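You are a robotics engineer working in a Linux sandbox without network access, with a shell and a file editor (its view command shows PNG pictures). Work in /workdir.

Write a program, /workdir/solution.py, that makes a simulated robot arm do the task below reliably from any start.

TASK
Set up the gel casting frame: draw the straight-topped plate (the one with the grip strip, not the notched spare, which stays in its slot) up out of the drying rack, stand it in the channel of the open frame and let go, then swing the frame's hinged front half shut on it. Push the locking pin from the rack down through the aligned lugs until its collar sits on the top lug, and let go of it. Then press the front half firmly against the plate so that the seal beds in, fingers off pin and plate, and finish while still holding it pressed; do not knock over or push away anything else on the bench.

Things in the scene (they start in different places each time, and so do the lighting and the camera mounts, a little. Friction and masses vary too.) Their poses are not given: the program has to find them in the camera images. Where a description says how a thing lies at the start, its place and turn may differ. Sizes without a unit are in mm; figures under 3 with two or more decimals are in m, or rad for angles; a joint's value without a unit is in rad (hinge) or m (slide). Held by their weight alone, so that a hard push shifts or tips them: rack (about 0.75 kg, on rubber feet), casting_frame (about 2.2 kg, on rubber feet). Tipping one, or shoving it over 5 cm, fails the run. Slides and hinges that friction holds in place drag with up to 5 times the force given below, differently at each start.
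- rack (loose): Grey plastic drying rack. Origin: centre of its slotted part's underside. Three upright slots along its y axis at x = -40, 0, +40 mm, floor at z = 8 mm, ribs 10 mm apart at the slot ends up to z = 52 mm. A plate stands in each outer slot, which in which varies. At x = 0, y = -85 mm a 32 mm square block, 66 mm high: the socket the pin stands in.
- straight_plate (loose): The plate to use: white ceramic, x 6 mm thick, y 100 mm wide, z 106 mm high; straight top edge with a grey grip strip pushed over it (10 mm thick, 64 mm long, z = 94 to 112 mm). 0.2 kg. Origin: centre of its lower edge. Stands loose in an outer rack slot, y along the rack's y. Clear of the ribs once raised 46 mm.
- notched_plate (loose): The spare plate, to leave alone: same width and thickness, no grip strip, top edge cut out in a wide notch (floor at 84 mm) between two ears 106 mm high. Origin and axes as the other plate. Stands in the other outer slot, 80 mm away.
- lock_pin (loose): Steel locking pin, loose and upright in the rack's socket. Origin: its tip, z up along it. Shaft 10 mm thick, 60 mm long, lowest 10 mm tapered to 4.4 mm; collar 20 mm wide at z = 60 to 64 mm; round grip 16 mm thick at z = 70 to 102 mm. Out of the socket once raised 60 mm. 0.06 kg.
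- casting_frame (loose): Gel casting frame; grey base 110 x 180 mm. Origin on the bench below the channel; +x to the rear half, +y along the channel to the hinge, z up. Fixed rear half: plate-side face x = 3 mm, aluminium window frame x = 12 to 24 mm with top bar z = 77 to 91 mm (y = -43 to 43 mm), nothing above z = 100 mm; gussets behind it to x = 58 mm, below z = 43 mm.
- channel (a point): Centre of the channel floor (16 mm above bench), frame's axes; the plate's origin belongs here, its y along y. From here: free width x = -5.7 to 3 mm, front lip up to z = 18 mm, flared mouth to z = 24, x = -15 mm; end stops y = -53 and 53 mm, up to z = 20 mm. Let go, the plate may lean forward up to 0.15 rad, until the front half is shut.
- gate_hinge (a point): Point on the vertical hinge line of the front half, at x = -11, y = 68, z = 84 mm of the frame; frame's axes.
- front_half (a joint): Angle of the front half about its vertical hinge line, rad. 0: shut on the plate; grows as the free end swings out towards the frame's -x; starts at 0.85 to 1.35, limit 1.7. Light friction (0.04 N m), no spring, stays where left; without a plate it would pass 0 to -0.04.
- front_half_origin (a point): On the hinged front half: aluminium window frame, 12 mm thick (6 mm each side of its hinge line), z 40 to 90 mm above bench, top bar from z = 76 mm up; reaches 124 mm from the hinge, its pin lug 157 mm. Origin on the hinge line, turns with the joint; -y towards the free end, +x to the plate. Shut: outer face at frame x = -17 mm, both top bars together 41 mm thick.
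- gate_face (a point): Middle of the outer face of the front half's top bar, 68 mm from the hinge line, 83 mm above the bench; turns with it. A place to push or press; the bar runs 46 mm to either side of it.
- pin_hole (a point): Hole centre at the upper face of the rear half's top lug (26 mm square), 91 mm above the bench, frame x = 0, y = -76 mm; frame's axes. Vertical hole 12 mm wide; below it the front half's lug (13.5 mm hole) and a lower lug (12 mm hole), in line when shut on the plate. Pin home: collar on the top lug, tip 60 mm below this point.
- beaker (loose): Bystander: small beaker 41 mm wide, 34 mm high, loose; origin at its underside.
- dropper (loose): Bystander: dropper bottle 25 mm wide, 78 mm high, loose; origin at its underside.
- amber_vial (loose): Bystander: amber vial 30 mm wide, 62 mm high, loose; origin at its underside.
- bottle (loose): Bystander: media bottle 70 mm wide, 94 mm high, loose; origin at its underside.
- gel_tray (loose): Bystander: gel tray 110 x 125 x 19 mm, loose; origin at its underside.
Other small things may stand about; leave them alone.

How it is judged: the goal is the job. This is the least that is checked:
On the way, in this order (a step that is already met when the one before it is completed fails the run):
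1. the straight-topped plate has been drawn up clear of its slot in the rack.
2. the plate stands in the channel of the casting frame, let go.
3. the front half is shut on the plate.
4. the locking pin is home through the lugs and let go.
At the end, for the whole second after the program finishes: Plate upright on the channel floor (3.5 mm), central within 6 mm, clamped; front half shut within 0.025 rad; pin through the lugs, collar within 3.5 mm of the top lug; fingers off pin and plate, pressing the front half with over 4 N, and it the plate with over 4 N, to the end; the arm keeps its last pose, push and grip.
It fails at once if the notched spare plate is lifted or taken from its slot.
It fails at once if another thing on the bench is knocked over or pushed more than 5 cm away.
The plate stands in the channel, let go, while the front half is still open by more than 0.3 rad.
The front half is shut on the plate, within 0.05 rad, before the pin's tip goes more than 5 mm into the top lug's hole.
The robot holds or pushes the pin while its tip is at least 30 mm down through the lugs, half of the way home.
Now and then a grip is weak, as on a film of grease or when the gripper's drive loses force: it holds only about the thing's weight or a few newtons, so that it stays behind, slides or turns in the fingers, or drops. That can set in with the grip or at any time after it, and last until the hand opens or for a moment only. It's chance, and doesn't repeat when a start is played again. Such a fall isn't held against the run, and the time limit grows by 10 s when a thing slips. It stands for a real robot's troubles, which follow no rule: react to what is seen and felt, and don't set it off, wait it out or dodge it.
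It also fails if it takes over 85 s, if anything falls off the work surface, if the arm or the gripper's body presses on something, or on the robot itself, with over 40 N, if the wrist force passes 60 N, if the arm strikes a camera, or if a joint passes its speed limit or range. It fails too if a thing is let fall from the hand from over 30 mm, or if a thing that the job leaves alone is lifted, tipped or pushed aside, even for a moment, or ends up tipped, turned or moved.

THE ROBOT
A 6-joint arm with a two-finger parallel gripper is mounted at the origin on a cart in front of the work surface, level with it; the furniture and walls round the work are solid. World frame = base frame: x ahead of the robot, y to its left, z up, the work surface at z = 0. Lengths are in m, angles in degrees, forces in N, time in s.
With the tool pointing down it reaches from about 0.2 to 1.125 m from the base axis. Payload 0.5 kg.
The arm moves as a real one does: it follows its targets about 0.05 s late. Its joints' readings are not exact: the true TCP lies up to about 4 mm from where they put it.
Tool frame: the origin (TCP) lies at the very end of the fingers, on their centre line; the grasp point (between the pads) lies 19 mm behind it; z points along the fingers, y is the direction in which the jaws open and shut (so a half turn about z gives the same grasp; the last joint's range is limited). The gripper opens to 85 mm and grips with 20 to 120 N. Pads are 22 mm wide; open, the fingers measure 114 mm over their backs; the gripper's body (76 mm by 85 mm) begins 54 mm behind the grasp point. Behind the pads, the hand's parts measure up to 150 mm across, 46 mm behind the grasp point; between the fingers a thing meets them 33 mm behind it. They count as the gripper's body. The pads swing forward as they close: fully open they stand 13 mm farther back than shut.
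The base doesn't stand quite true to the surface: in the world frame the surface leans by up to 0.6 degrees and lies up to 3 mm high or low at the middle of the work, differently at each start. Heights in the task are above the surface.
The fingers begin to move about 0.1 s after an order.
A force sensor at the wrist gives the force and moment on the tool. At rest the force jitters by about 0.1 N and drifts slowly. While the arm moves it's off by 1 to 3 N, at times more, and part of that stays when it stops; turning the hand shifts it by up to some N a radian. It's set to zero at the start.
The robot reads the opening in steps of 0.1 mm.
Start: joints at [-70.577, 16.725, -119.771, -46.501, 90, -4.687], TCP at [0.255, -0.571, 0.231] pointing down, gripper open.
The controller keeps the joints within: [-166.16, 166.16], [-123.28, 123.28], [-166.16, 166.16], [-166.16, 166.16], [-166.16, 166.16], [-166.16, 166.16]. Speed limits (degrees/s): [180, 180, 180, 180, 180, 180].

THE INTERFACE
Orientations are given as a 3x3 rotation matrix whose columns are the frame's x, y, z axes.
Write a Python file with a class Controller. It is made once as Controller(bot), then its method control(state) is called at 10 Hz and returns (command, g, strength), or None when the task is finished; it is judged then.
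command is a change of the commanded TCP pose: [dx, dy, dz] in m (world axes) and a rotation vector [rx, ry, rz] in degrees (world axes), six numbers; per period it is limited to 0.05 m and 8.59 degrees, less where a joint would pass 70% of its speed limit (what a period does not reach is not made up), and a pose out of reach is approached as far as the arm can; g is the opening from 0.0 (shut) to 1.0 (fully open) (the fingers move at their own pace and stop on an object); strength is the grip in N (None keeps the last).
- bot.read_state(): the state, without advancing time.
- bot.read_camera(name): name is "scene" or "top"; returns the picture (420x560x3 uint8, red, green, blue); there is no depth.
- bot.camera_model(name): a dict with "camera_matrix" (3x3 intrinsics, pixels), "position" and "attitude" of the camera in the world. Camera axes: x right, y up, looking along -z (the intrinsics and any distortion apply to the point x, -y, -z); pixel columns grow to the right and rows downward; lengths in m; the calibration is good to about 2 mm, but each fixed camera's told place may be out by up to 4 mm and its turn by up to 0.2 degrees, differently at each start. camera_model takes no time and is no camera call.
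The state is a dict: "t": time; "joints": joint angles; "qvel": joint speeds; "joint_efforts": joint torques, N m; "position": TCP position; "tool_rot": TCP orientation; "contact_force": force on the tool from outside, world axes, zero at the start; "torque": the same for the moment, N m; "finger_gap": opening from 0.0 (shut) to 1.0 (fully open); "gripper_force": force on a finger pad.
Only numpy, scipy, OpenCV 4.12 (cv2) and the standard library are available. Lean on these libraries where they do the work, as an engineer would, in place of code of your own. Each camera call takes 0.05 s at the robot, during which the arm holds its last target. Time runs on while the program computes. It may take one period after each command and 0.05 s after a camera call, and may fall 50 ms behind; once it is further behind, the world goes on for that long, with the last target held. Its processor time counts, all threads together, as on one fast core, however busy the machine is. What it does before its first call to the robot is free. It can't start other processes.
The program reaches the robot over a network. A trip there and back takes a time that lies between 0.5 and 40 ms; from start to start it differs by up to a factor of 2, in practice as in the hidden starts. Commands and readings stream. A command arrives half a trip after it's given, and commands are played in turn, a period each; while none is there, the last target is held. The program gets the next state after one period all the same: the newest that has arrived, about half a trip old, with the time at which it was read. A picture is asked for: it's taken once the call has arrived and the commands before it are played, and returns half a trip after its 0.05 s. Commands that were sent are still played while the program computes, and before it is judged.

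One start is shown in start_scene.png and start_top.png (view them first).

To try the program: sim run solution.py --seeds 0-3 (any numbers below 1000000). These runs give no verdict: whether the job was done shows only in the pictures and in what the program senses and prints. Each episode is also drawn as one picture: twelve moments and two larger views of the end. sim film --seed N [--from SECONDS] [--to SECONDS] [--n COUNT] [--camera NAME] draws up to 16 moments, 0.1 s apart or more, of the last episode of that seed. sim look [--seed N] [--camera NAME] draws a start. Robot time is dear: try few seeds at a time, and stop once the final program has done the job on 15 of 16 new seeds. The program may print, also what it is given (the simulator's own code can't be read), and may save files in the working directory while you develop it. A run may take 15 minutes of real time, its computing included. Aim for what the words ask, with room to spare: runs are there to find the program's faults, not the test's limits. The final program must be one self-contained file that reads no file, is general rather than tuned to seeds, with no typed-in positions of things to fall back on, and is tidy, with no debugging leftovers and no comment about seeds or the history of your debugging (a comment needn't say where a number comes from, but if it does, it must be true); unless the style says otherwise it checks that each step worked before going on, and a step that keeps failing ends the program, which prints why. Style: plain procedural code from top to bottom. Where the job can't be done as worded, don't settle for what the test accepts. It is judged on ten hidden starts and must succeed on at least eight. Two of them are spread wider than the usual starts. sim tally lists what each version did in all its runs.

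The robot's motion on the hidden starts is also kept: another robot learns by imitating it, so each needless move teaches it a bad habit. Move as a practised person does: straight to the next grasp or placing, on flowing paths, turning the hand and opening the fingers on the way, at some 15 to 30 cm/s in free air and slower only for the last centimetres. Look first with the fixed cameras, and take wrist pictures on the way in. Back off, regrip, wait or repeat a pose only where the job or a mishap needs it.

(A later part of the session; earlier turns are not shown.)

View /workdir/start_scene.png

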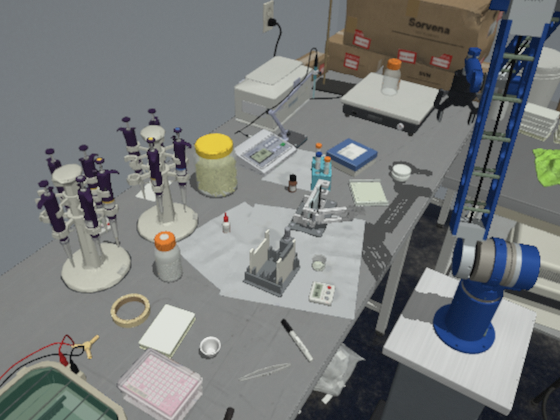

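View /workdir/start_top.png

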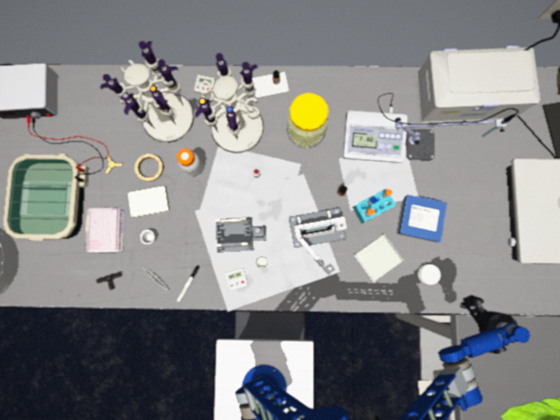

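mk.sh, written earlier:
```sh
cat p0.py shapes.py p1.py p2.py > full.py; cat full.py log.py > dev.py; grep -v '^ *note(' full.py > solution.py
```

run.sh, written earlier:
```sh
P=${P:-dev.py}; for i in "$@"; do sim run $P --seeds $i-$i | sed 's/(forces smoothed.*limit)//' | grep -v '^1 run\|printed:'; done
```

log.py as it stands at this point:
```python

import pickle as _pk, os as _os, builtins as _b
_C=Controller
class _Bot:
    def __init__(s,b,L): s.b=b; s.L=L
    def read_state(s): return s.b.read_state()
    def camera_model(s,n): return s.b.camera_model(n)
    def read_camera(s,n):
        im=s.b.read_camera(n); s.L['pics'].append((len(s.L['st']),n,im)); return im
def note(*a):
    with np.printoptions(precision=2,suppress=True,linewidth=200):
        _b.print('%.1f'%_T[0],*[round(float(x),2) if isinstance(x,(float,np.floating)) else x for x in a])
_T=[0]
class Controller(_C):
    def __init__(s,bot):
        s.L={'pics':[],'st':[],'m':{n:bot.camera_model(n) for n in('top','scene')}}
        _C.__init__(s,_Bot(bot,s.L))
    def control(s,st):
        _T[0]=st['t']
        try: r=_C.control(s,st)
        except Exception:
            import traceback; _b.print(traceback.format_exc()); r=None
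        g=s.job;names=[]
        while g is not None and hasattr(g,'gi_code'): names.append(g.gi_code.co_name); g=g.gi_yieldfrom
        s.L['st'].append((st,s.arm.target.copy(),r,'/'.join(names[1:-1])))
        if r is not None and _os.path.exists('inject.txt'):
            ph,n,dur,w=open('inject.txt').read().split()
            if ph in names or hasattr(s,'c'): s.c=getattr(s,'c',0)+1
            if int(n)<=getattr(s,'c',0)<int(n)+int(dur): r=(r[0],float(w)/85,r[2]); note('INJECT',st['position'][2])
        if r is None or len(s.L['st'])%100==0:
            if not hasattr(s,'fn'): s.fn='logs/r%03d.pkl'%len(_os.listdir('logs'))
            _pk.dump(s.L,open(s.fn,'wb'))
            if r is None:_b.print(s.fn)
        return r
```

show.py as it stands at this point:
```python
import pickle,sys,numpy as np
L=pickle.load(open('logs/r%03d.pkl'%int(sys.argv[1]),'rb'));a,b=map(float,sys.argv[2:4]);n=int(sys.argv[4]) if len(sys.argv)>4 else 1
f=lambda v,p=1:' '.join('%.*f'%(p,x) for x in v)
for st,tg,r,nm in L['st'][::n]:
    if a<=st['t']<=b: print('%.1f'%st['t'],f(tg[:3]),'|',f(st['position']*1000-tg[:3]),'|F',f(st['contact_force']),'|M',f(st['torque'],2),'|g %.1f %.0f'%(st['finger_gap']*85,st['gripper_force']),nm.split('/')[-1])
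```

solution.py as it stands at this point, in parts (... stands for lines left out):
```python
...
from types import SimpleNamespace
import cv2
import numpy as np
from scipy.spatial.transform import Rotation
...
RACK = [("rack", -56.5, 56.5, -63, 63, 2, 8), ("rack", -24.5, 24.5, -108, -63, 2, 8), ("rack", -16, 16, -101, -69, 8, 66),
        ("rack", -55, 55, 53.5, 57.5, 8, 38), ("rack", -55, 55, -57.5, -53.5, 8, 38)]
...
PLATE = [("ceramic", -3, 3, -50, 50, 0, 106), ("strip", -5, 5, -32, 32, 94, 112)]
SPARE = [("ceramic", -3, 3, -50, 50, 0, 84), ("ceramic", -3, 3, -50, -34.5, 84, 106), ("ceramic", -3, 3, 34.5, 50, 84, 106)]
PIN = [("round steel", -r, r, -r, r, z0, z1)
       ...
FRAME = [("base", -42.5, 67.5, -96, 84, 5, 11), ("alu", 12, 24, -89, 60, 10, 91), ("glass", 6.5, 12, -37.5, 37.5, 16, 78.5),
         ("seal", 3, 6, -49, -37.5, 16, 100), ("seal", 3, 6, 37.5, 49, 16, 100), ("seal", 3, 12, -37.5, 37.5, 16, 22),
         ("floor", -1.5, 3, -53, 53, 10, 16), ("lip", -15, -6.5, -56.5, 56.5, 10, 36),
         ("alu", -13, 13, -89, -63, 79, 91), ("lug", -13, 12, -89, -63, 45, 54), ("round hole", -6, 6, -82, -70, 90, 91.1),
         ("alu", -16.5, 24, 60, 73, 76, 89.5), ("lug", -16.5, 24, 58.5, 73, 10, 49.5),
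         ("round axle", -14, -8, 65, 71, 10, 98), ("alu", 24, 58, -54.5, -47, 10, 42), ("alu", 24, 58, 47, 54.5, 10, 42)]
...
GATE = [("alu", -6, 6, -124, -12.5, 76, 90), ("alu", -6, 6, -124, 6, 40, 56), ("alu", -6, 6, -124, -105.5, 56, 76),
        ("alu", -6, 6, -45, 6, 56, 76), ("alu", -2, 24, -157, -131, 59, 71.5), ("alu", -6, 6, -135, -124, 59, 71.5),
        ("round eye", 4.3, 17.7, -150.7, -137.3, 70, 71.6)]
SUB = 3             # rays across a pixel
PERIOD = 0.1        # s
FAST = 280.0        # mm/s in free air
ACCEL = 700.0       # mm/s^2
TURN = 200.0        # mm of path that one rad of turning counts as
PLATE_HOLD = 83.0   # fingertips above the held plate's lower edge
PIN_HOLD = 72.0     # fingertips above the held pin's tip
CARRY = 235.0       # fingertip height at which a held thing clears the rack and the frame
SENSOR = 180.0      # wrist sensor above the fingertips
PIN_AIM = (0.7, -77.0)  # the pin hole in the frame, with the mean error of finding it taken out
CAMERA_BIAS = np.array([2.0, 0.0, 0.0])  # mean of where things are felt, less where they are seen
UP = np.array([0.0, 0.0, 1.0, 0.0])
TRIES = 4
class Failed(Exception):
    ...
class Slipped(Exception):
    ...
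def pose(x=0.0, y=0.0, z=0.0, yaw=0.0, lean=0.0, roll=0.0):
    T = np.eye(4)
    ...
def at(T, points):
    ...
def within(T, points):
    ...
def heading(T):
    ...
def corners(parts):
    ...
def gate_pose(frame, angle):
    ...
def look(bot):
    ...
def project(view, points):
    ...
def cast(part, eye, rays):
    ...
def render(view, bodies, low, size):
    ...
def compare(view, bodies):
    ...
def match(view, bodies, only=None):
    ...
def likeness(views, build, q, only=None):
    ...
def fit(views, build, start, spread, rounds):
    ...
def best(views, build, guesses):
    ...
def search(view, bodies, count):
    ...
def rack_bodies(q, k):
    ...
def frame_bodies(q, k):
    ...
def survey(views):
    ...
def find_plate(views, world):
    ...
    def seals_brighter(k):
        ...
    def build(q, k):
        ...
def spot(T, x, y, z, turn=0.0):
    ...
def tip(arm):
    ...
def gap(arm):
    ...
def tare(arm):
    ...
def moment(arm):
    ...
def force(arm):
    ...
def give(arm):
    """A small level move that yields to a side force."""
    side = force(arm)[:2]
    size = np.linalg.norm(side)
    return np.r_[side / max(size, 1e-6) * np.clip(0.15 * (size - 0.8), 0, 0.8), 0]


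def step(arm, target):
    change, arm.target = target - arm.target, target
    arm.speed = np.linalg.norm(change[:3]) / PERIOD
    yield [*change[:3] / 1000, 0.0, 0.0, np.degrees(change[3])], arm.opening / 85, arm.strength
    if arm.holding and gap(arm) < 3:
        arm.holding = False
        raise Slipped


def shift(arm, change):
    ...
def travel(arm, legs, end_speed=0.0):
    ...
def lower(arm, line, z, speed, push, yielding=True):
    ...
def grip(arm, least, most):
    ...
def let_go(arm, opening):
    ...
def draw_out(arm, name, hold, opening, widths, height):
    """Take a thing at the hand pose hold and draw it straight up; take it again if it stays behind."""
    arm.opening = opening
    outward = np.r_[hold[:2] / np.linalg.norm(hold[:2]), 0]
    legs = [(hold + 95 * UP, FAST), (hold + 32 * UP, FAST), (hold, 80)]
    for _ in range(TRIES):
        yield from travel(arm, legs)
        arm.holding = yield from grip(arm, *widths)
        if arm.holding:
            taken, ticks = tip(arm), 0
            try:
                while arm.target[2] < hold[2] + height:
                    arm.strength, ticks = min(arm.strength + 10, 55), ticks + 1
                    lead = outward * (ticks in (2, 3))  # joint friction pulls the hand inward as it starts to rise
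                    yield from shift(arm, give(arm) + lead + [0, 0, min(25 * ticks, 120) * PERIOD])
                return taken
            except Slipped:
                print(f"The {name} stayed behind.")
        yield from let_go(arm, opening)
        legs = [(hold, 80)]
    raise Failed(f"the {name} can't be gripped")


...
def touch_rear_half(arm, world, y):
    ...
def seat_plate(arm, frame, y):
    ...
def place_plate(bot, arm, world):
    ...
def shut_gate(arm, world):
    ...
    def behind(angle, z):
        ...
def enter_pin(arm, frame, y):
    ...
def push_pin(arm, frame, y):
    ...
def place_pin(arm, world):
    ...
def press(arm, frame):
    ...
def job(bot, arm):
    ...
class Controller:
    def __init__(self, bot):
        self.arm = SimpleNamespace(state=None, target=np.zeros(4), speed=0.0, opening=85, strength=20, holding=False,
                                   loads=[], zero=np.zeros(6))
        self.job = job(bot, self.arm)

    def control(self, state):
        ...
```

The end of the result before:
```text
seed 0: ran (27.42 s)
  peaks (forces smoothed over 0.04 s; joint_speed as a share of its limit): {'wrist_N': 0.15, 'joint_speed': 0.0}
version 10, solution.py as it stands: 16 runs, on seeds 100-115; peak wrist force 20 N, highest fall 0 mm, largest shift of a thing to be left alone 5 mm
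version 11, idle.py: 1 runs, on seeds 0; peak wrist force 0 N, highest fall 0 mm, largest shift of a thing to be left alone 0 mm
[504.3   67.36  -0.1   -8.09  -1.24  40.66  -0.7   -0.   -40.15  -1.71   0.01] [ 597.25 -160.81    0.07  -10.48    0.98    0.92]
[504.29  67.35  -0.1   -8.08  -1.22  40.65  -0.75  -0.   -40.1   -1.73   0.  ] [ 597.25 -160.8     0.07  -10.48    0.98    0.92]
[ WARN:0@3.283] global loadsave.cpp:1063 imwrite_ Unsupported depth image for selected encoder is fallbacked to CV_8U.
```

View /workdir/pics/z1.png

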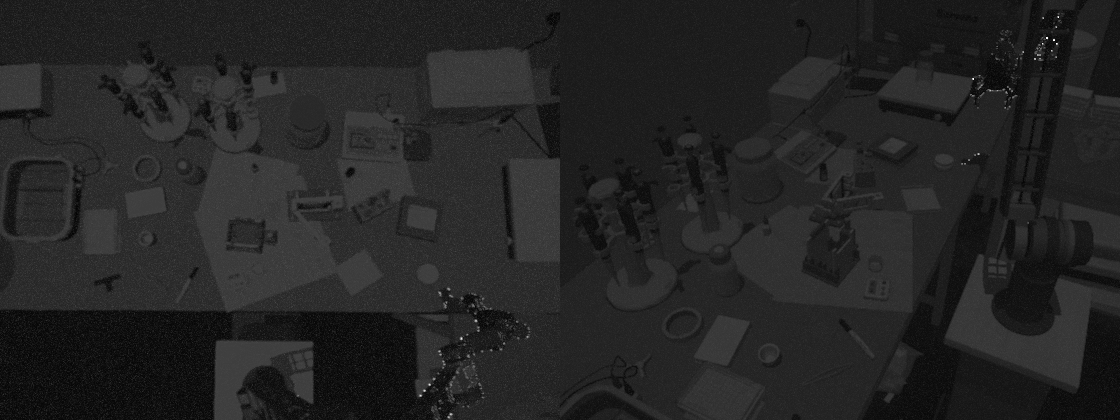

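```bash
cd /workdir; python3 - <<'E'
s=open('dev.py').read()
s=s.replace("        if r is not None and _os","""        key='/'.join(names[1:4])
        if r is None or key!=getattr(s,'key',0): s.bot.read_camera('scene')
        s.key=key
        if r is not None and _os""").replace("_C.__init__(s,_Bot(bot,s.L))","s.bot=_Bot(bot,s.L);_C.__init__(s,s.bot)")
open('exp.py','w').write(s)
E
P=exp.py sh run.sh 0; sim tally | tail -1; cat > t8.py <<'E'
import pickle,sys
from solution import *
np.set_printoptions(precision=2,suppress=True,linewidth=200)
for r in sys.argv[1:]:
  d=pickle.load(open('logs/r%03d.pkl'%int(r),'rb'));print(r)
  B=lambda im:SimpleNamespace(camera_model=lambda n:d['m'][n],read_camera=lambda n:[p[2] for p in d['pics'] if p[1]==n][0] if im is None else im)
  w=survey(look(B(None)));R=rack_bodies(w.rack_fit,1);F=frame_bodies(w.frame_fit,1)
  def b(q,k):
    return [(RACK,R[0][1]@pose(q[0],q[1],0,q[2]/57.3)),(SPARE,R[2][1]@pose(q[3],q[4],0,0,q[5]/100))]
  for i,n,im in d['pics']:
    if n=='scene':
        v=look(B(im))[1:];s=d['st'][min(i,len(d['st'])-1)]
        print('%.1f'%s[0]['t'],fit(v,b,[0]*6,[5]*6,8),fit(v,lambda q,k:[(FRAME,F[0][1]@pose(q[0],q[1],0,q[2]/57.3))],[0]*3,[5]*3,6),s[3])
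E
python3 t8.py 0 32 26 27
```

```text
seed 0: ran (29.11 s, 1.57 s of it while the program computed)
  peaks : {'wrist_N': 11.65, 'joint_speed': 0.43}
    0.0 match 0.89 0.8 [504.3   67.36  -0.1   40.66] [ 597.25 -160.81    0.07    0.92]
    6.1 grip 9.75 [ 2.37 -0.21 -1.47] 21.08
    9.8 rear 1.03 2.73 54.13
    12.4 down [-0.26 -0.3  -1.23] [-3.11  3.02 10.43] 55.43
    16.3 gate 0.87 4.42
    19.7 grip 15.13 [-0.19  0.03  1.01] 23.89
    24.9 pin [ 0.6  -0.57 -1.2 ] [-3.21  2.04  9.74] 54.83
    27.3 grip 40.3 [-2.63  0.7   6.24] 22.07
    27.8 press 40.0 33.62 [ 3.68  1.23 76.99] [-0.93  1.05  5.27]
    Done: plate seated, front half shut, pin home, seal pressed.
    logs/r032.pkl
seed 0 drawn, picture: /workdir/pics/film_66_0.png
version 12, exp.py: 1 runs, on seeds 0; peak wrist force 12 N, highest fall 0 mm, largest shift of a thing to be left alone 4 mm
0
0.0 [-0.11  0.18 -0.02 -0.1   0.5   0.21] [-0.    0.01 -0.01] travel
3.3 [-0.01 -0.07  0.03  0.19 -0.41 -0.3 ] [-0.61 -0.17  0.94] travel
4.1 [-0.1   0.01  0.04  0.17 -0.67 -0.29] [-1.04  1.65  0.92] wait
5.4 [-1.05  0.04  0.1  -1.11  0.59  0.61] [-0.48  0.37  0.4 ] travel
8.2 [-3.2   0.21 -0.19 -4.01  0.41  3.84] [-0.38 -0.29  0.43] travel
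9.5 [-3.24  0.16 -0.2  -3.17  1.06 -3.44] [ 0.11 -0.06  0.92] feel/wait
32
0.0 [-0.11  0.18 -0.02 -0.1   0.5   0.21] [-0.    0.01 -0.01] 
1.8 [-0.09  0.16 -0.02 -0.13  0.52  0.24] [-0.01  0.01 -0.01] place_plate/draw_out/travel
2.0 [-0.1   0.16 -0.03 -0.07  0.47  0.18] [-0.   -0.03 -0.01] place_plate/draw_out/travel
5.7 [-0.11  0.03  0.05  0.05 -0.37 -0.13] [-0.77  0.58  0.59] place_plate/draw_out/grip/shift
6.2 [-0.15  0.01  0.05  0.7   0.53 -0.78] [-0.82  1.43  0.26] place_plate/draw_out/shift
7.0 [-2.81 -0.01 -0.16 -3.15  1.58  4.86] [-0.61 -0.22  0.64] place_plate/touch_rear_half/travel
8.9 [-2.9   0.16 -0.32 -2.41  1.64 -0.12] [-0.39 -0.15  0.37] place_plate/touch_rear_half/shift
10.0 [-2.91  0.17 -0.29 -2.01  1.31  1.18] [-0.59  0.05  0.05] place_plate/touch_rear_half
10.3 [-2.9   0.18 -0.32 -2.79  1.61 -0.73] [-0.49 -0.01  0.21] place_plate/seat_plate/lower
12.5 [-2.86  0.15 -0.35 -3.09  1.11 -2.04] [-0.84  0.09 -0.06] place_plate/let_go
12.7 [-2.85  0.15 -0.32 -2.5   0.85  2.78] [-0.87  0.11 -0.09] place_plate/travel
12.8 [-2.86  0.16 -0.35 -3.11  1.14 -0.73] [-0.7   0.07  0.24] place_plate/travel
13.3 [-2.86  0.16 -0.36 -3.66  1.29 -1.11] [ 0.08 -0.26  0.69] shut_gate/travel
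15.7 [-2.88  0.16 -0.32 -2.7   1.42 -0.06] [1.64 0.26 2.79] shut_gate/shift
16.4 [-2.88  0.15 -0.31 -2.34  0.87  2.09] [1.22 0.08 2.51] shut_gate/travel
17.1 [-2.9   0.15 -0.31 -2.14  1.07  1.58] [ 1.05 -0.08  1.72] place_pin/draw_out/travel
19.4 [-2.87  0.12 -0.26 -1.35  1.64 -0.36] [-0.19  1.16  1.13] place_pin/draw_out/grip/shift
19.8 [-2.88  0.14 -0.32 -2.07  1.75 -1.63] [-1.31  1.65  1.06] place_pin/draw_out/shift
20.7 [-3.39  0.33 -0.54 -6.13  0.93  3.34] [-1.3   0.59  0.3 ] place_pin/enter_pin/travel
22.3 [-3.41  0.33 -0.57 -5.58  1.01  3.25] [-0.12 -0.   -0.38] place_pin/enter_pin/lower
25.1 [-3.41  0.33 -0.57 -6.14  1.2   3.49] [0.34 0.11 0.34] place_pin/let_go
25.3 [-3.41  0.34 -0.56 -6.16  1.33  3.46] [0.31 0.08 0.36] press/travel
25.4 [-3.43  0.33 -0.57 -5.95  1.17  2.95] [ 0.08  0.01 -0.  ] press/travel
27.0 [-3.42  0.32 -0.57 -5.72  1.22  2.5 ] [0.21 0.2  0.44] press/grip/shift
27.4 [-3.41  0.33 -0.56 -6.02  1.37  3.25] [-0.07  0.2   0.26] press/shift
27.8 [-3.41  0.33 -0.57 -6.17  1.17  3.44] [-0.12  0.19  0.22] 
26
0.0 [-0.12  0.04  0.09  1.35 -0.56 -1.01] [-0.05 -0.11 -0.21] 
11.8 [-1.79 -0.01 -0.4  -0.94 -0.73 -0.84] [ 0.06  0.02 -0.27] place_plate/draw_out/travel
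27
0.0 [ 0.1  -0.42  0.    2.   -0.   -2.22] [-0.14  0.11  0.15] 
13.0 [ 0.29  0.26 -0.01 -0.35  0.58  0.21] [-0.3  -0.06  0.36] place_plate/draw_out/travel
```

```bash
cd /workdir; cat > t9.py <<'E'
import pickle,numpy as np
np.set_printoptions(precision=1,suppress=True,linewidth=200)
for r in(1,2,4,7,9,16,18,21,32):
    L=pickle.load(open('logs/r%03d.pkl'%r,'rb'))['st']
    I=[i for i in range(1,len(L)) if 'grip' in L[i-1][3] and 'grip' not in L[i][3]][:2]
    for i in I:
        p=np.array([s[0]['position'] for s in L[i:i+11]])*1000;z=np.array([s[0]['tool_rot'][:,2] for s in L[i:i+11]]);o=np.r_[p[0,:2],0];R=np.linalg.norm(o);o/=R
        print(r,int(R),'tip',(p-p[0])@o,'tilt',z@o*1000,'z',(p[3:9,2]-p[0,2]).round())
E
python3 t9.py
```

```text
1 543 tip [ 0.  -0.2 -2.5 -2.9 -2.5 -1.4 -1.  -1.4 -1.9 -1.7 -0.3] tilt [  0.7  -0.6 -10.1 -11.9 -10.7  -7.1  -5.4  -6.5  -9.   -8.5  -3.6] z [ 7. 17. 30. 43. 56. 73.]
1 493 tip [ 0.  -0.  -1.6 -2.8 -3.3 -3.2 -3.1 -3.1 -3.2 -3.5 -4. ] tilt [ -1.5  -1.5  -7.1  -8.1  -8.3  -7.5  -6.7  -6.5  -6.5  -7.8 -10.3] z [ 8. 18. 29. 41. 54. 66.]
2 564 tip [ 0.   0.  -1.1 -2.8 -2.4 -1.9 -1.6 -1.6 -2.  -2.5 -2. ] tilt [-0.8 -0.7 -5.5 -9.7 -9.2 -7.6 -6.1 -5.7 -6.9 -9.4 -7.9] z [ 6. 16. 28. 41. 53. 66.]
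2 635 tip [ 0.   0.  -1.2 -2.  -3.4 -3.  -1.6 -0.6 -0.1 -0.2 -0.8] tilt [-1.2 -1.1 -5.9 -7.3 -8.9 -7.8 -3.9 -1.5 -0.3 -1.5 -3.8] z [ 7. 16. 28. 42. 56. 68.]
4 532 tip [ 0.   0.  -2.3 -2.7 -2.1 -1.6 -1.4 -1.7 -2.2 -2.2 -2.2] tilt [  0.   -0.1  -8.9 -10.5  -9.5  -7.6  -6.2  -7.2  -9.7  -9.3  -4. ] z [ 7. 17. 29. 42. 55. 72.]
4 496 tip [ 0.  -0.  -1.3 -2.7 -3.7 -3.6 -3.6 -3.7 -4.1 -4.5 -4.3] tilt [ -1.7  -1.6  -6.6  -8.6  -9.5  -8.8  -8.2  -8.1  -9.6 -12.2 -11.4] z [ 8. 17. 29. 41. 53. 66.]
7 695 tip [ 0.   0.  -1.4 -2.3 -2.6 -1.9 -1.1 -0.3 -0.1 -0.5 -0.4] tilt [-0.9 -0.9 -6.3 -8.5 -8.4 -7.1 -4.9 -2.3 -2.4 -4.5 -2.5] z [ 5. 15. 27. 41. 55. 68.]
7 659 tip [ 0.   0.  -0.9 -2.3 -3.1 -2.4 -0.9 -0.3  0.5  0.3 -0.2] tilt [-1.2 -1.1 -5.1 -8.7 -9.6 -7.7 -3.4 -1.6  0.1 -1.  -3.3] z [ 6. 15. 28. 42. 55. 68.]
9 569 tip [ 0.   0.  -1.1 -2.7 -2.4 -1.9 -1.4 -1.4 -1.8 -2.3 -1.9] tilt [-1.  -0.9 -5.8 -9.6 -9.  -7.6 -5.7 -5.2 -6.5 -8.8 -7.4] z [ 6. 16. 28. 41. 53. 66.]
9 543 tip [ 0.   0.  -1.4 -2.4 -4.  -3.8 -3.6 -3.6 -3.9 -4.4 -3.9] tilt [ -1.5  -1.4  -6.5  -7.6  -9.4  -8.   -6.8  -6.3  -7.7 -10.2  -9.4] z [ 8. 17. 29. 42. 54. 67.]
16 632 tip [ 0.   0.  -1.6 -2.  -1.  -0.3  1.   1.9  1.8  1.2  1.1] tilt [ -0.9  -0.9  -7.4 -10.6 -10.2  -7.9  -3.7  -1.1  -1.7  -4.1  -2. ] z [ 5. 15. 27. 42. 55. 68.]
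16 615 tip [ 0.  -0.  -1.3 -2.5 -1.5 -0.2  0.1  1.   2.8  2.5  1.9] tilt [ -0.7  -0.7  -6.3 -11.5 -10.4  -6.9  -5.6  -2.3   2.2   0.8  -1.7] z [ 5. 15. 28. 41. 54. 68.]
18 596 tip [ 0.   0.  -1.5 -1.5 -0.6  0.2  1.5  2.2  2.   1.4  1.4] tilt [ -1.1  -1.   -7.3 -10.   -9.9  -7.5  -3.4  -1.1  -1.8  -4.3  -2.6] z [ 6. 15. 28. 42. 55. 68.]
18 650 tip [ 0.   0.  -1.1 -2.6 -1.5 -0.5 -0.2  1.   3.   2.7  2. ] tilt [ -0.7  -0.7  -5.6 -11.8 -10.7  -8.1  -6.5  -2.5   2.7   1.4  -1.1] z [ 5. 15. 27. 41. 54. 68.]
21 564 tip [ 0.   0.  -1.3 -2.1 -1.   0.3  0.9  0.9  0.5 -0.   0.5] tilt [ -1.   -1.   -6.8 -11.3 -10.8  -7.1  -4.5  -4.   -5.4  -7.9  -6.3] z [ 6. 15. 28. 41. 54. 66.]
21 583 tip [ 0.   0.  -1.3 -2.6 -1.9 -0.8 -0.5  0.   0.9  0.6  0.1] tilt [ -1.5  -1.4  -6.7 -10.6 -10.2  -7.2  -5.7  -3.4  -1.   -2.   -4.3] z [ 6. 16. 28. 41. 54. 67.]
32 545 tip [ 0.   0.  -1.8 -1.8 -0.7  0.5  1.   1.   1.   0.2  1.2] tilt [ -0.2  -0.3  -8.3 -11.6 -10.4  -6.7  -4.6  -4.2  -5.5  -9.2  -5.9] z [ 6. 16. 28. 41. 53. 67.]
32 494 tip [ 0.  -0.  -1.4 -2.4 -1.3 -0.6 -0.4 -0.4 -0.4 -0.4 -0.8] tilt [ -0.9  -0.9  -6.5 -10.3  -9.1  -6.9  -5.8  -5.4  -5.3  -7.  -10. ] z [ 7. 17. 28. 41. 53. 65.]
```

```bash
cd /workdir; cp solution.py v10.py; python3 - <<'E'
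def rep(s,a,b):
    assert s.count(a)==1,a
    return s.replace(a,b)
s=open('p2.py').read()
s=rep(s,'''def step(arm, target):
    change, arm.target = target - arm.target, target
    arm.speed = np.linalg.norm(change[:3]) / PERIOD
    yield [*change[:3] / 1000, 0.0, 0.0, np.degrees(change[3])], arm.opening / 85, arm.strength
''','''def step(arm, target, swing=0.0):
    """One period towards the hand pose target, with the hand swung outward about the wrist by swing."""
    x, y = target[:2] / np.linalg.norm(target[:2])
    swung = swing * np.array([WRIST[1] * x, WRIST[1] * y, WRIST[0], y, -x, 0])
    change = np.insert(target - arm.target, 3, [0, 0]) + swung - arm.swung
    arm.speed = np.linalg.norm((target - arm.target)[:3]) / PERIOD
    arm.target, arm.swung = target, swung
    yield [*change[:3] / 1000, *np.degrees(change[3:])], arm.opening / 85, arm.strength
''')
s=rep(s,"zero=np.zeros(6))","zero=np.zeros(6), swung=np.zeros(6))")
s=rep(s,'''                    arm.strength, ticks = min(arm.strength + 10, 55), ticks + 1
                    lead = outward * (ticks in (2, 3))  # joint friction pulls the hand inward as it starts to rise
                    yield from shift(arm, give(arm) + lead + [0, 0, min(25 * ticks, 120) * PERIOD])
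''','''                    arm.strength, ticks = min(arm.strength + 10, 55), ticks + 1
                    move = np.r_[give(arm) * (4 if ticks == 1 else 1), 0] + min(25 * ticks, 120) * PERIOD * UP
                    # Joint friction swings the hand inward as it starts to rise, which would drag the rack.
                    swing = np.interp(ticks, [1, 2, 3, 7], [0.007, 0.0105, 0.0095, 0.003])
                    yield from step(arm, arm.target + move, swing)
''')
s=rep(s,"    outward = np.r_[hold[:2] / np.linalg.norm(hold[:2]), 0]\n","")
open('p2.py','w').write(s)
s=open('p1.py').read()
s=rep(s,"PIN_AIM = ","WRIST = (146.0, 275.0)  # wrist's pitch axis behind and above the fingertips\nPIN_AIM = ")
open('p1.py','w').write(s)
s=open('log.py').read()
s=s.replace("        if r is not None and _os","""        key=names[1:2]
        if r is None or (key!=getattr(s,'key',0) and key==['shut_gate']): s.bot.read_camera('scene')
        s.key=key
        if r is not None and _os""").replace("_C.__init__(s,_Bot(bot,s.L))","s.bot=_Bot(bot,s.L);_C.__init__(s,s.bot)")
open('log.py','w').write(s)
E
sh mk.sh; sh run.sh 0 16 18 | grep -v 'drawn\|match'; sim tally | tail -1; sed -i 's/in(1,2,4.*):/in map(int,__import__("sys").argv[1:]):/' t9.py; python3 t9.py 33 34 35; python3 t8.py 33 34 35
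```

```text
seed 0: ran (27.78 s, 1.65 s of it while the program computed)
  peaks : {'wrist_N': 14.33, 'joint_speed': 0.43}
    6.0 grip 9.75 [ 2.44 -0.07 -2.32] 21.17
    9.6 rear 1.03 3.03 54.11
    12.0 down [-0.25 -0.25 -1.27] [-3.2   2.35  9.69] 55.39
    15.7 gate 0.89 4.66
    18.9 grip 15.13 [ 1.6  -0.12 -0.21] 24.49
    23.9 pin [ 0.24 -0.34 -1.03] [-5.41  2.69 10.72] 54.65
    26.0 grip 40.3 [-2.45  0.95  6.02] 22.44
    26.4 press 40.0 33.4 [ 3.7   0.97 76.99] [-1.12  0.38  5.6 ]
    Done: plate seated, front half shut, pin home, seal pressed.
    logs/r033.pkl
seed 16: ran (31.84 s, 1.71 s of it while the program computed)
  peaks : {'wrist_N': 12.17, 'joint_speed': 0.39}
    6.4 grip 9.75 [ 2.    0.38 -1.56] 20.16
    10.6 rear 0.08 3.12 54.18
    12.9 down [-0.55 -0.33  1.6 ] [-1.74  2.26  8.05] 55.09
    16.8 gate 0.89 5.03
    20.4 grip 15.13 [1.25 0.17 0.69] 24.71
    The pin stayed behind.
    22.7 grip 15.13 [1.77 0.24 0.  ] 24.43
    28.0 pin [-0.14 -0.26  1.36] [-1.04  0.75  6.18] 54.33
    30.1 grip 40.3 [-2.53  0.34  5.98] 21.62
    30.5 press 40.0 33.49 [ 3.7   0.99 77.1 ] [-0.5  -0.41  4.51]
    Done: plate seated, front half shut, pin home, seal pressed.
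    logs/r034.pkl
seed 18: ran (28.16 s, 1.61 s of it while the program computed)
  peaks : {'wrist_N': 11.85, 'joint_speed': 0.43}
    6.2 grip 9.64 [ 0.4  -0.04  0.1 ] 22.09
    9.8 rear 0.03 1.46 53.77
    12.2 down [-0.01 -0.11  1.24] [-2.28  1.9   7.66] 54.91
    16.2 gate 0.98 4.36
    19.4 grip 15.13 [-0.46 -0.18  2.31] 23.97
    24.3 pin [ 0.55 -0.9   0.97] [-4.35  0.52  9.47] 54.64
    26.4 grip 40.3 [-4.12  0.47  8.54] 21.92
    26.8 press 40.0 32.91 [ 3.57  0.63 77.5 ] [-1.99 -0.09  7.68]
    Done: plate seated, front half shut, pin home, seal pressed.
    logs/r035.pkl
The program as it stands hasn't run.
33 545 tip [ 0.   0.   0.2  0.6  0.9  1.5  1.4  1.   0.  -1.1 -0.5] tilt [-0.2 -0.1 -0.8 -1.3 -0.9  0.9  1.  -0.1 -3.8 -8.2 -6.1] z [ 7. 17. 29. 42. 54. 66.]
33 495 tip [ 0.   0.  -0.4 -0.7 -0.4 -0.4 -0.7 -0.9 -1.3 -1.9 -3. ] tilt [ 0.7  0.7  0.1 -0.5  0.   0.3 -0.2 -1.2 -2.3 -4.9 -9.3] z [ 8. 18. 29. 41. 53. 65.]
34 549 tip [ 0.   0.   0.   0.4  0.7  1.3  1.3  0.8 -0.1 -1.2 -1.1] tilt [-0.5 -0.4 -0.4 -1.1 -0.9  0.9  1.2 -0.  -3.4 -7.7 -6. ] z [ 7. 17. 29. 42. 54. 66.]
34 569 tip [ 0.   0.  -0.2 -0.3 -0.   0.3  0.3 -0.1  0.6  1.6  1.8] tilt [1.4 1.5 1.2 0.3 0.4 1.2 1.6 0.5 3.6 6.4 6.4] z [ 7. 17. 29. 42. 54. 61.]
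35 564 tip [ 0.  -0.   0.1 -0.7 -0.4 -0.1 -0.1 -0.6 -1.5 -2.6 -2. ] tilt [-1.  -1.   0.4 -0.2  0.2  0.8  1.1 -0.  -3.6 -7.9 -6.2] z [ 7. 17. 29. 42. 54. 66.]
35 583 tip [ 0.   0.   0.4 -0.6 -0.6 -0.2 -0.  -0.4 -0.7 -1.3 -2.3] tilt [-0.8 -0.8  1.8  0.3  0.4  1.3  2.2  1.1  0.2 -2.  -6.2] z [ 7. 17. 29. 42. 54. 66.]
33
0.0 [-0.11  0.18 -0.02 -0.1   0.5   0.21] [-0.    0.01 -0.01] 
12.8 [-0.04  0.17 -0.04 -0.33 -0.43  0.39] [ 0.11 -0.25  0.75] shut_gate/travel
26.4 [-0.46  0.06 -0.29 -2.21  0.37  1.83] [-0.12  0.21  0.28] 
34
0.0 [ 0.47  0.09 -0.18  2.08 -0.52 -2.35] [-0.15 -0.05  0.03] 
13.8 [ 0.79 -0.3  -0.25 -0.63  0.24  0.41] [-0.5  -0.17  0.69] shut_gate/travel
30.5 [-0.03 -0.34 -1.04 -2.19 -0.53  1.29] [-1.69  0.86 -0.51] 
35
0.0 [-0.12  0.04  0.09  1.35 -0.56 -1.01] [-0.05 -0.11 -0.21] 
13.1 [-0.02  0.1   0.01 -0.25 -0.37  0.62] [0.07 0.14 0.1 ] shut_gate/travel
26.8 [-0.02  0.08 -0.03  0.09 -0.36  0.25] [ 0.21 -0.15 -0.4 ]
```

```bash
cd /workdir; P=solution.py sh run.sh $(seq 200 215) | grep -v drawn; sim tally | tail -2;  python3 - <<'E'
import cv2,numpy as np,glob
T=[cv2.resize(cv2.imread(glob.glob('pics/film_*_%d.png'%k)[0])[815:1005,800:990],None,fx=2.4,fy=2.4,interpolation=cv2.INTER_CUBIC) for k in range(200,216)]
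cv2.imwrite('pics/z1.png',np.vstack([np.hstack(T[i:i+4]) for i in range(0,16,4)]))
E
grep -n "note\|open(\|pickle\|seed" solution.py; wc -l solution.py
```

View /workdir/pics/z1.png

```text
seed 200: ran (27.85 s, 1.53 s of it while the program computed)
  peaks : {'wrist_N': 14.14, 'joint_speed': 0.42}
    Done: plate seated, front half shut, pin home, seal pressed.
seed 201: ran (28.73 s, 1.61 s of it while the program computed)
  peaks : {'wrist_N': 12.88, 'joint_speed': 0.43}
    Done: plate seated, front half shut, pin home, seal pressed.
seed 202: ran (28.02 s, 1.6 s of it while the program computed)
  peaks : {'wrist_N': 18.2, 'joint_speed': 0.43}
    Done: plate seated, front half shut, pin home, seal pressed.
seed 203: ran (28.6 s, 1.57 s of it while the program computed)
  peaks : {'wrist_N': 18.29, 'joint_speed': 0.42}
    Done: plate seated, front half shut, pin home, seal pressed.
seed 204: ran (28.51 s, 1.59 s of it while the program computed)
  peaks : {'wrist_N': 19.76, 'joint_speed': 0.45}
    Done: plate seated, front half shut, pin home, seal pressed.
seed 205: ran (30.17 s, 1.55 s of it while the program computed)
  peaks : {'wrist_N': 16.64, 'joint_speed': 0.42}
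    The pin stayed behind.
    Done: plate seated, front half shut, pin home, seal pressed.
seed 206: ran (29.62 s, 1.61 s of it while the program computed)
  peaks : {'wrist_N': 14.32, 'joint_speed': 0.41}
    Done: plate seated, front half shut, pin home, seal pressed.
seed 207: ran (29.22 s, 1.4 s of it while the program computed)
  peaks : {'wrist_N': 22.71, 'joint_speed': 0.41}
    Done: plate seated, front half shut, pin home, seal pressed.
seed 208: ran (28.32 s, 1.5 s of it while the program computed)
  peaks : {'wrist_N': 13.89, 'joint_speed': 0.43}
    Done: plate seated, front half shut, pin home, seal pressed.
seed 209: ran (28.34 s, 1.52 s of it while the program computed)
  peaks : {'wrist_N': 21.46, 'joint_speed': 0.42}
    Done: plate seated, front half shut, pin home, seal pressed.
seed 210: ran (29.9 s, 1.48 s of it while the program computed)
  peaks : {'wrist_N': 17.9, 'joint_speed': 0.44}
    The pin stayed behind.
    Done: plate seated, front half shut, pin home, seal pressed.
seed 211: ran (28.32 s, 1.49 s of it while the program computed)
  peaks : {'wrist_N': 13.1, 'joint_speed': 0.41}
    Done: plate seated, front half shut, pin home, seal pressed.
seed 212: ran (28.42 s, 1.41 s of it while the program computed)
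  peaks : {'wrist_N': 16.37, 'joint_speed': 0.42}
    Done: plate seated, front half shut, pin home, seal pressed.
seed 213: ran (28.4 s, 1.57 s of it while the program computed)
  peaks : {'wrist_N': 13.84, 'joint_speed': 0.43}
    Done: plate seated, front half shut, pin home, seal pressed.
seed 214: ran (28.18 s, 1.46 s of it while the program computed)
  peaks : {'wrist_N': 22.22, 'joint_speed': 0.45}
    Done: plate seated, front half shut, pin home, seal pressed.
seed 215: ran (28.44 s, 1.42 s of it while the program computed)
  peaks : {'wrist_N': 17.3, 'joint_speed': 0.42}
    Done: plate seated, front half shut, pin home, seal pressed.
version 13, dev.py: 3 runs, on seeds 0,16,18; peak wrist force 14 N, highest fall 0 mm, largest shift of a thing to be left alone 2 mm
version 14, solution.py as it stands: 16 runs, on seeds 200-215; peak wrist force 23 N, highest fall 0 mm, largest shift of a thing to be left alone 3 mm
677 solution.py
```

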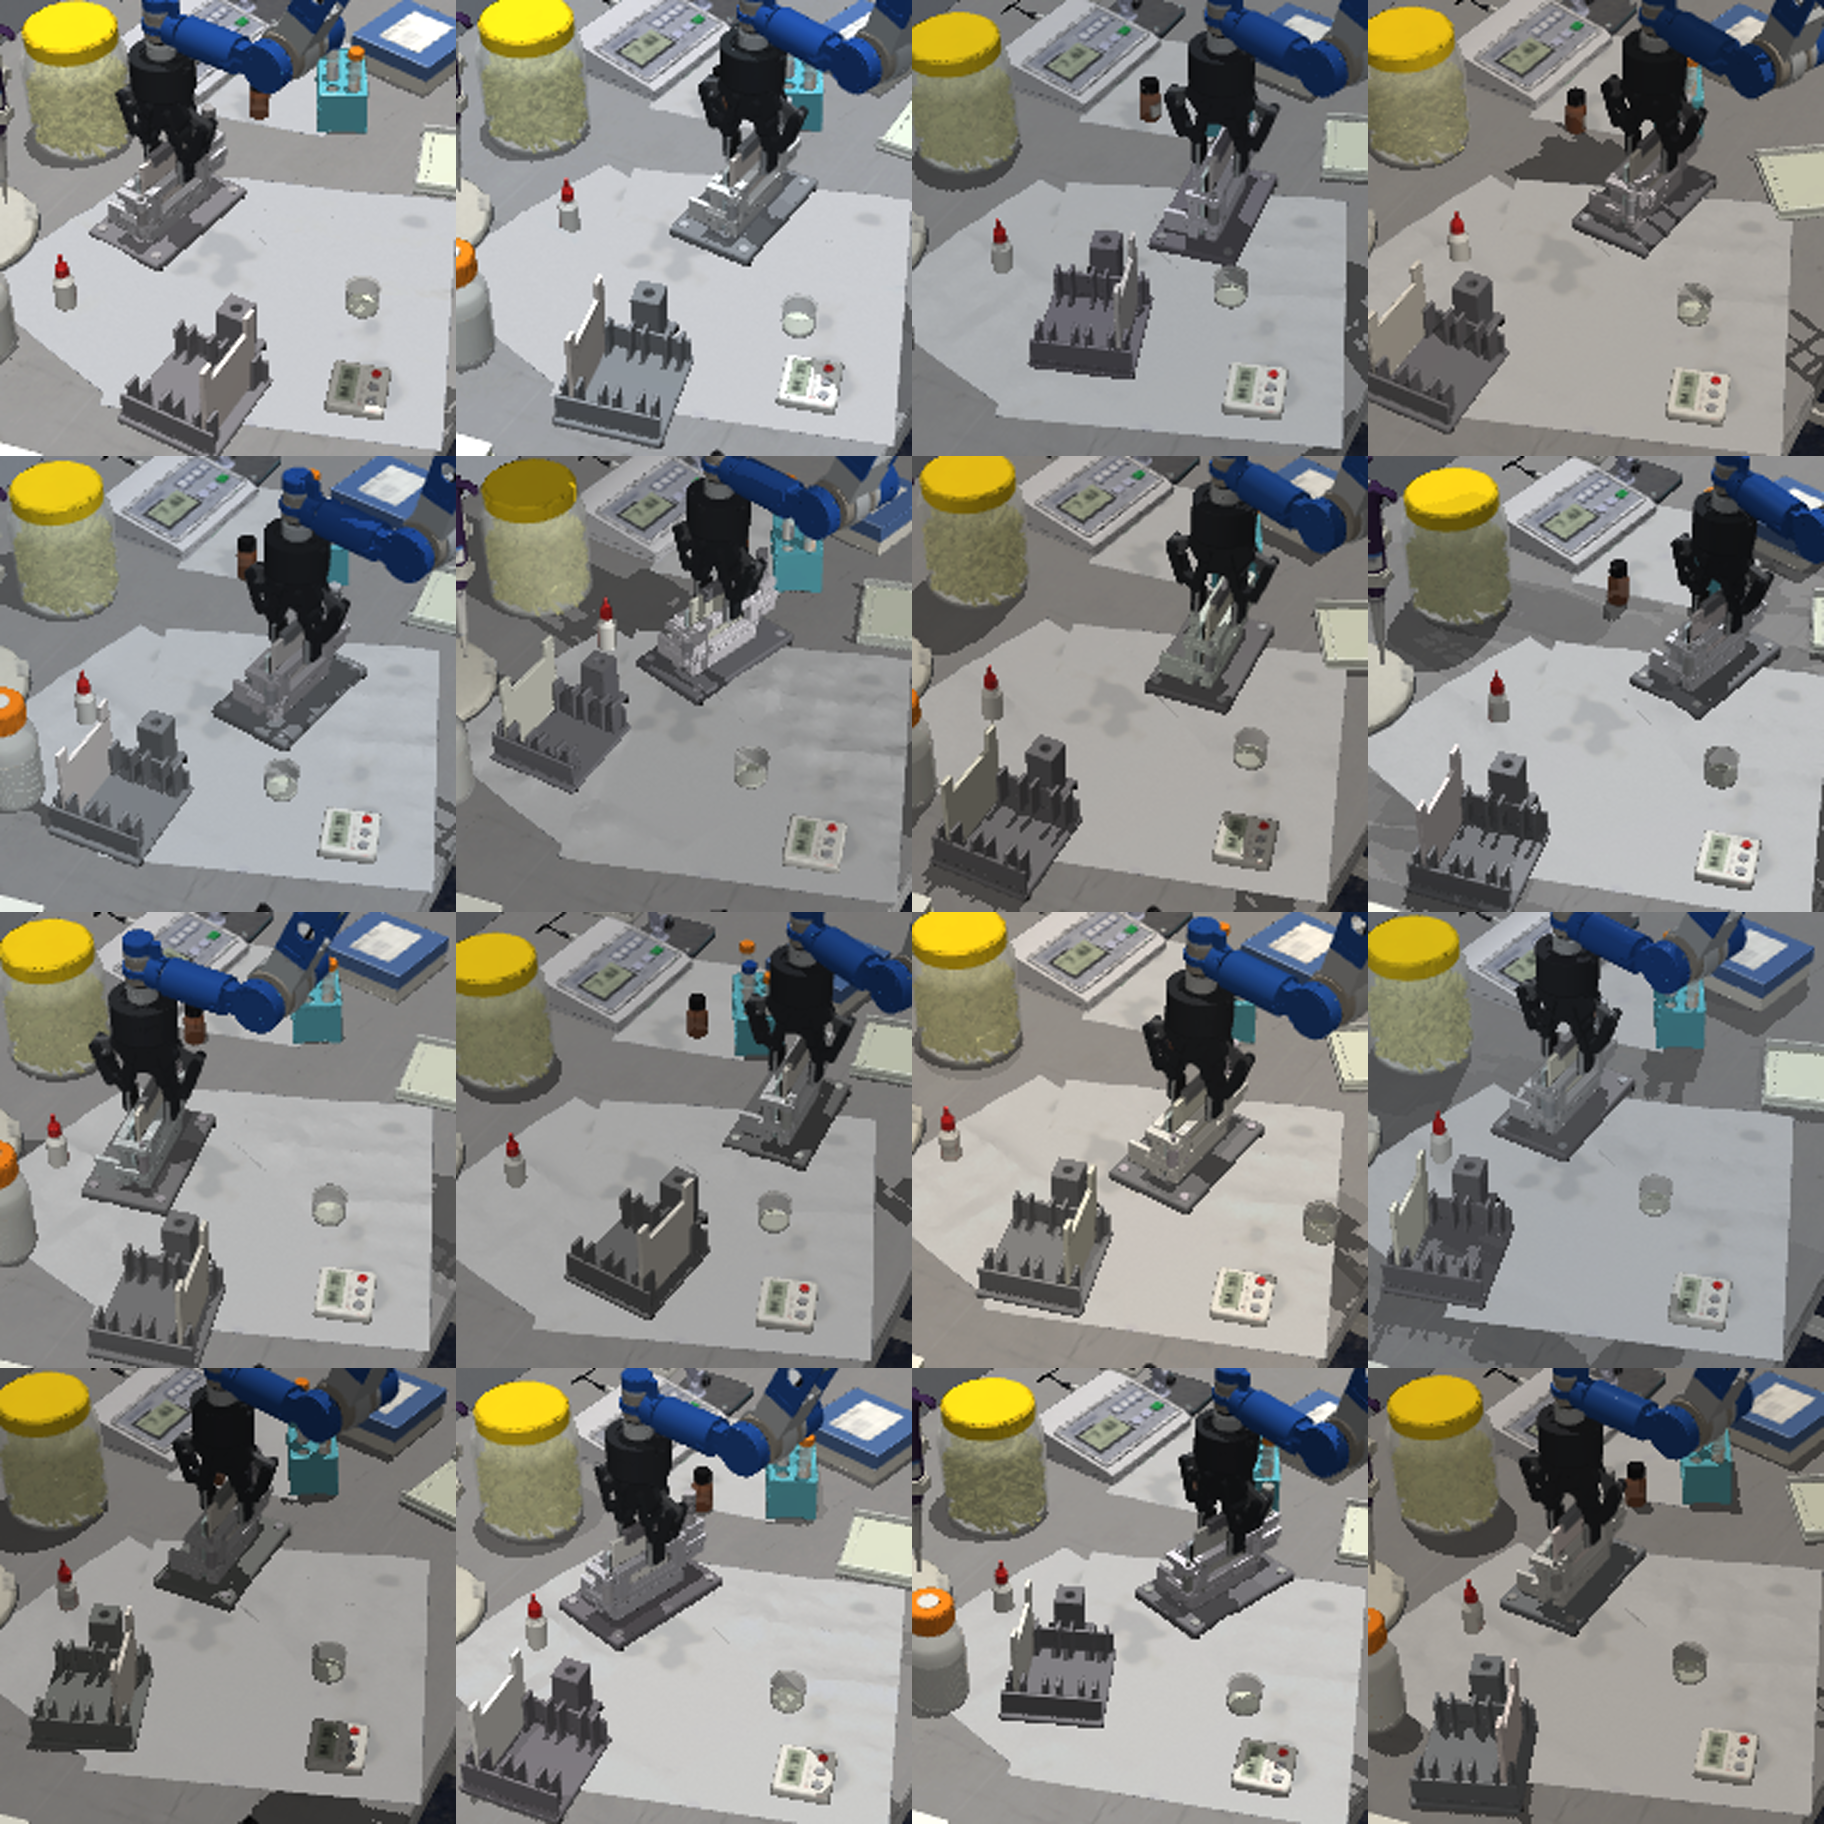

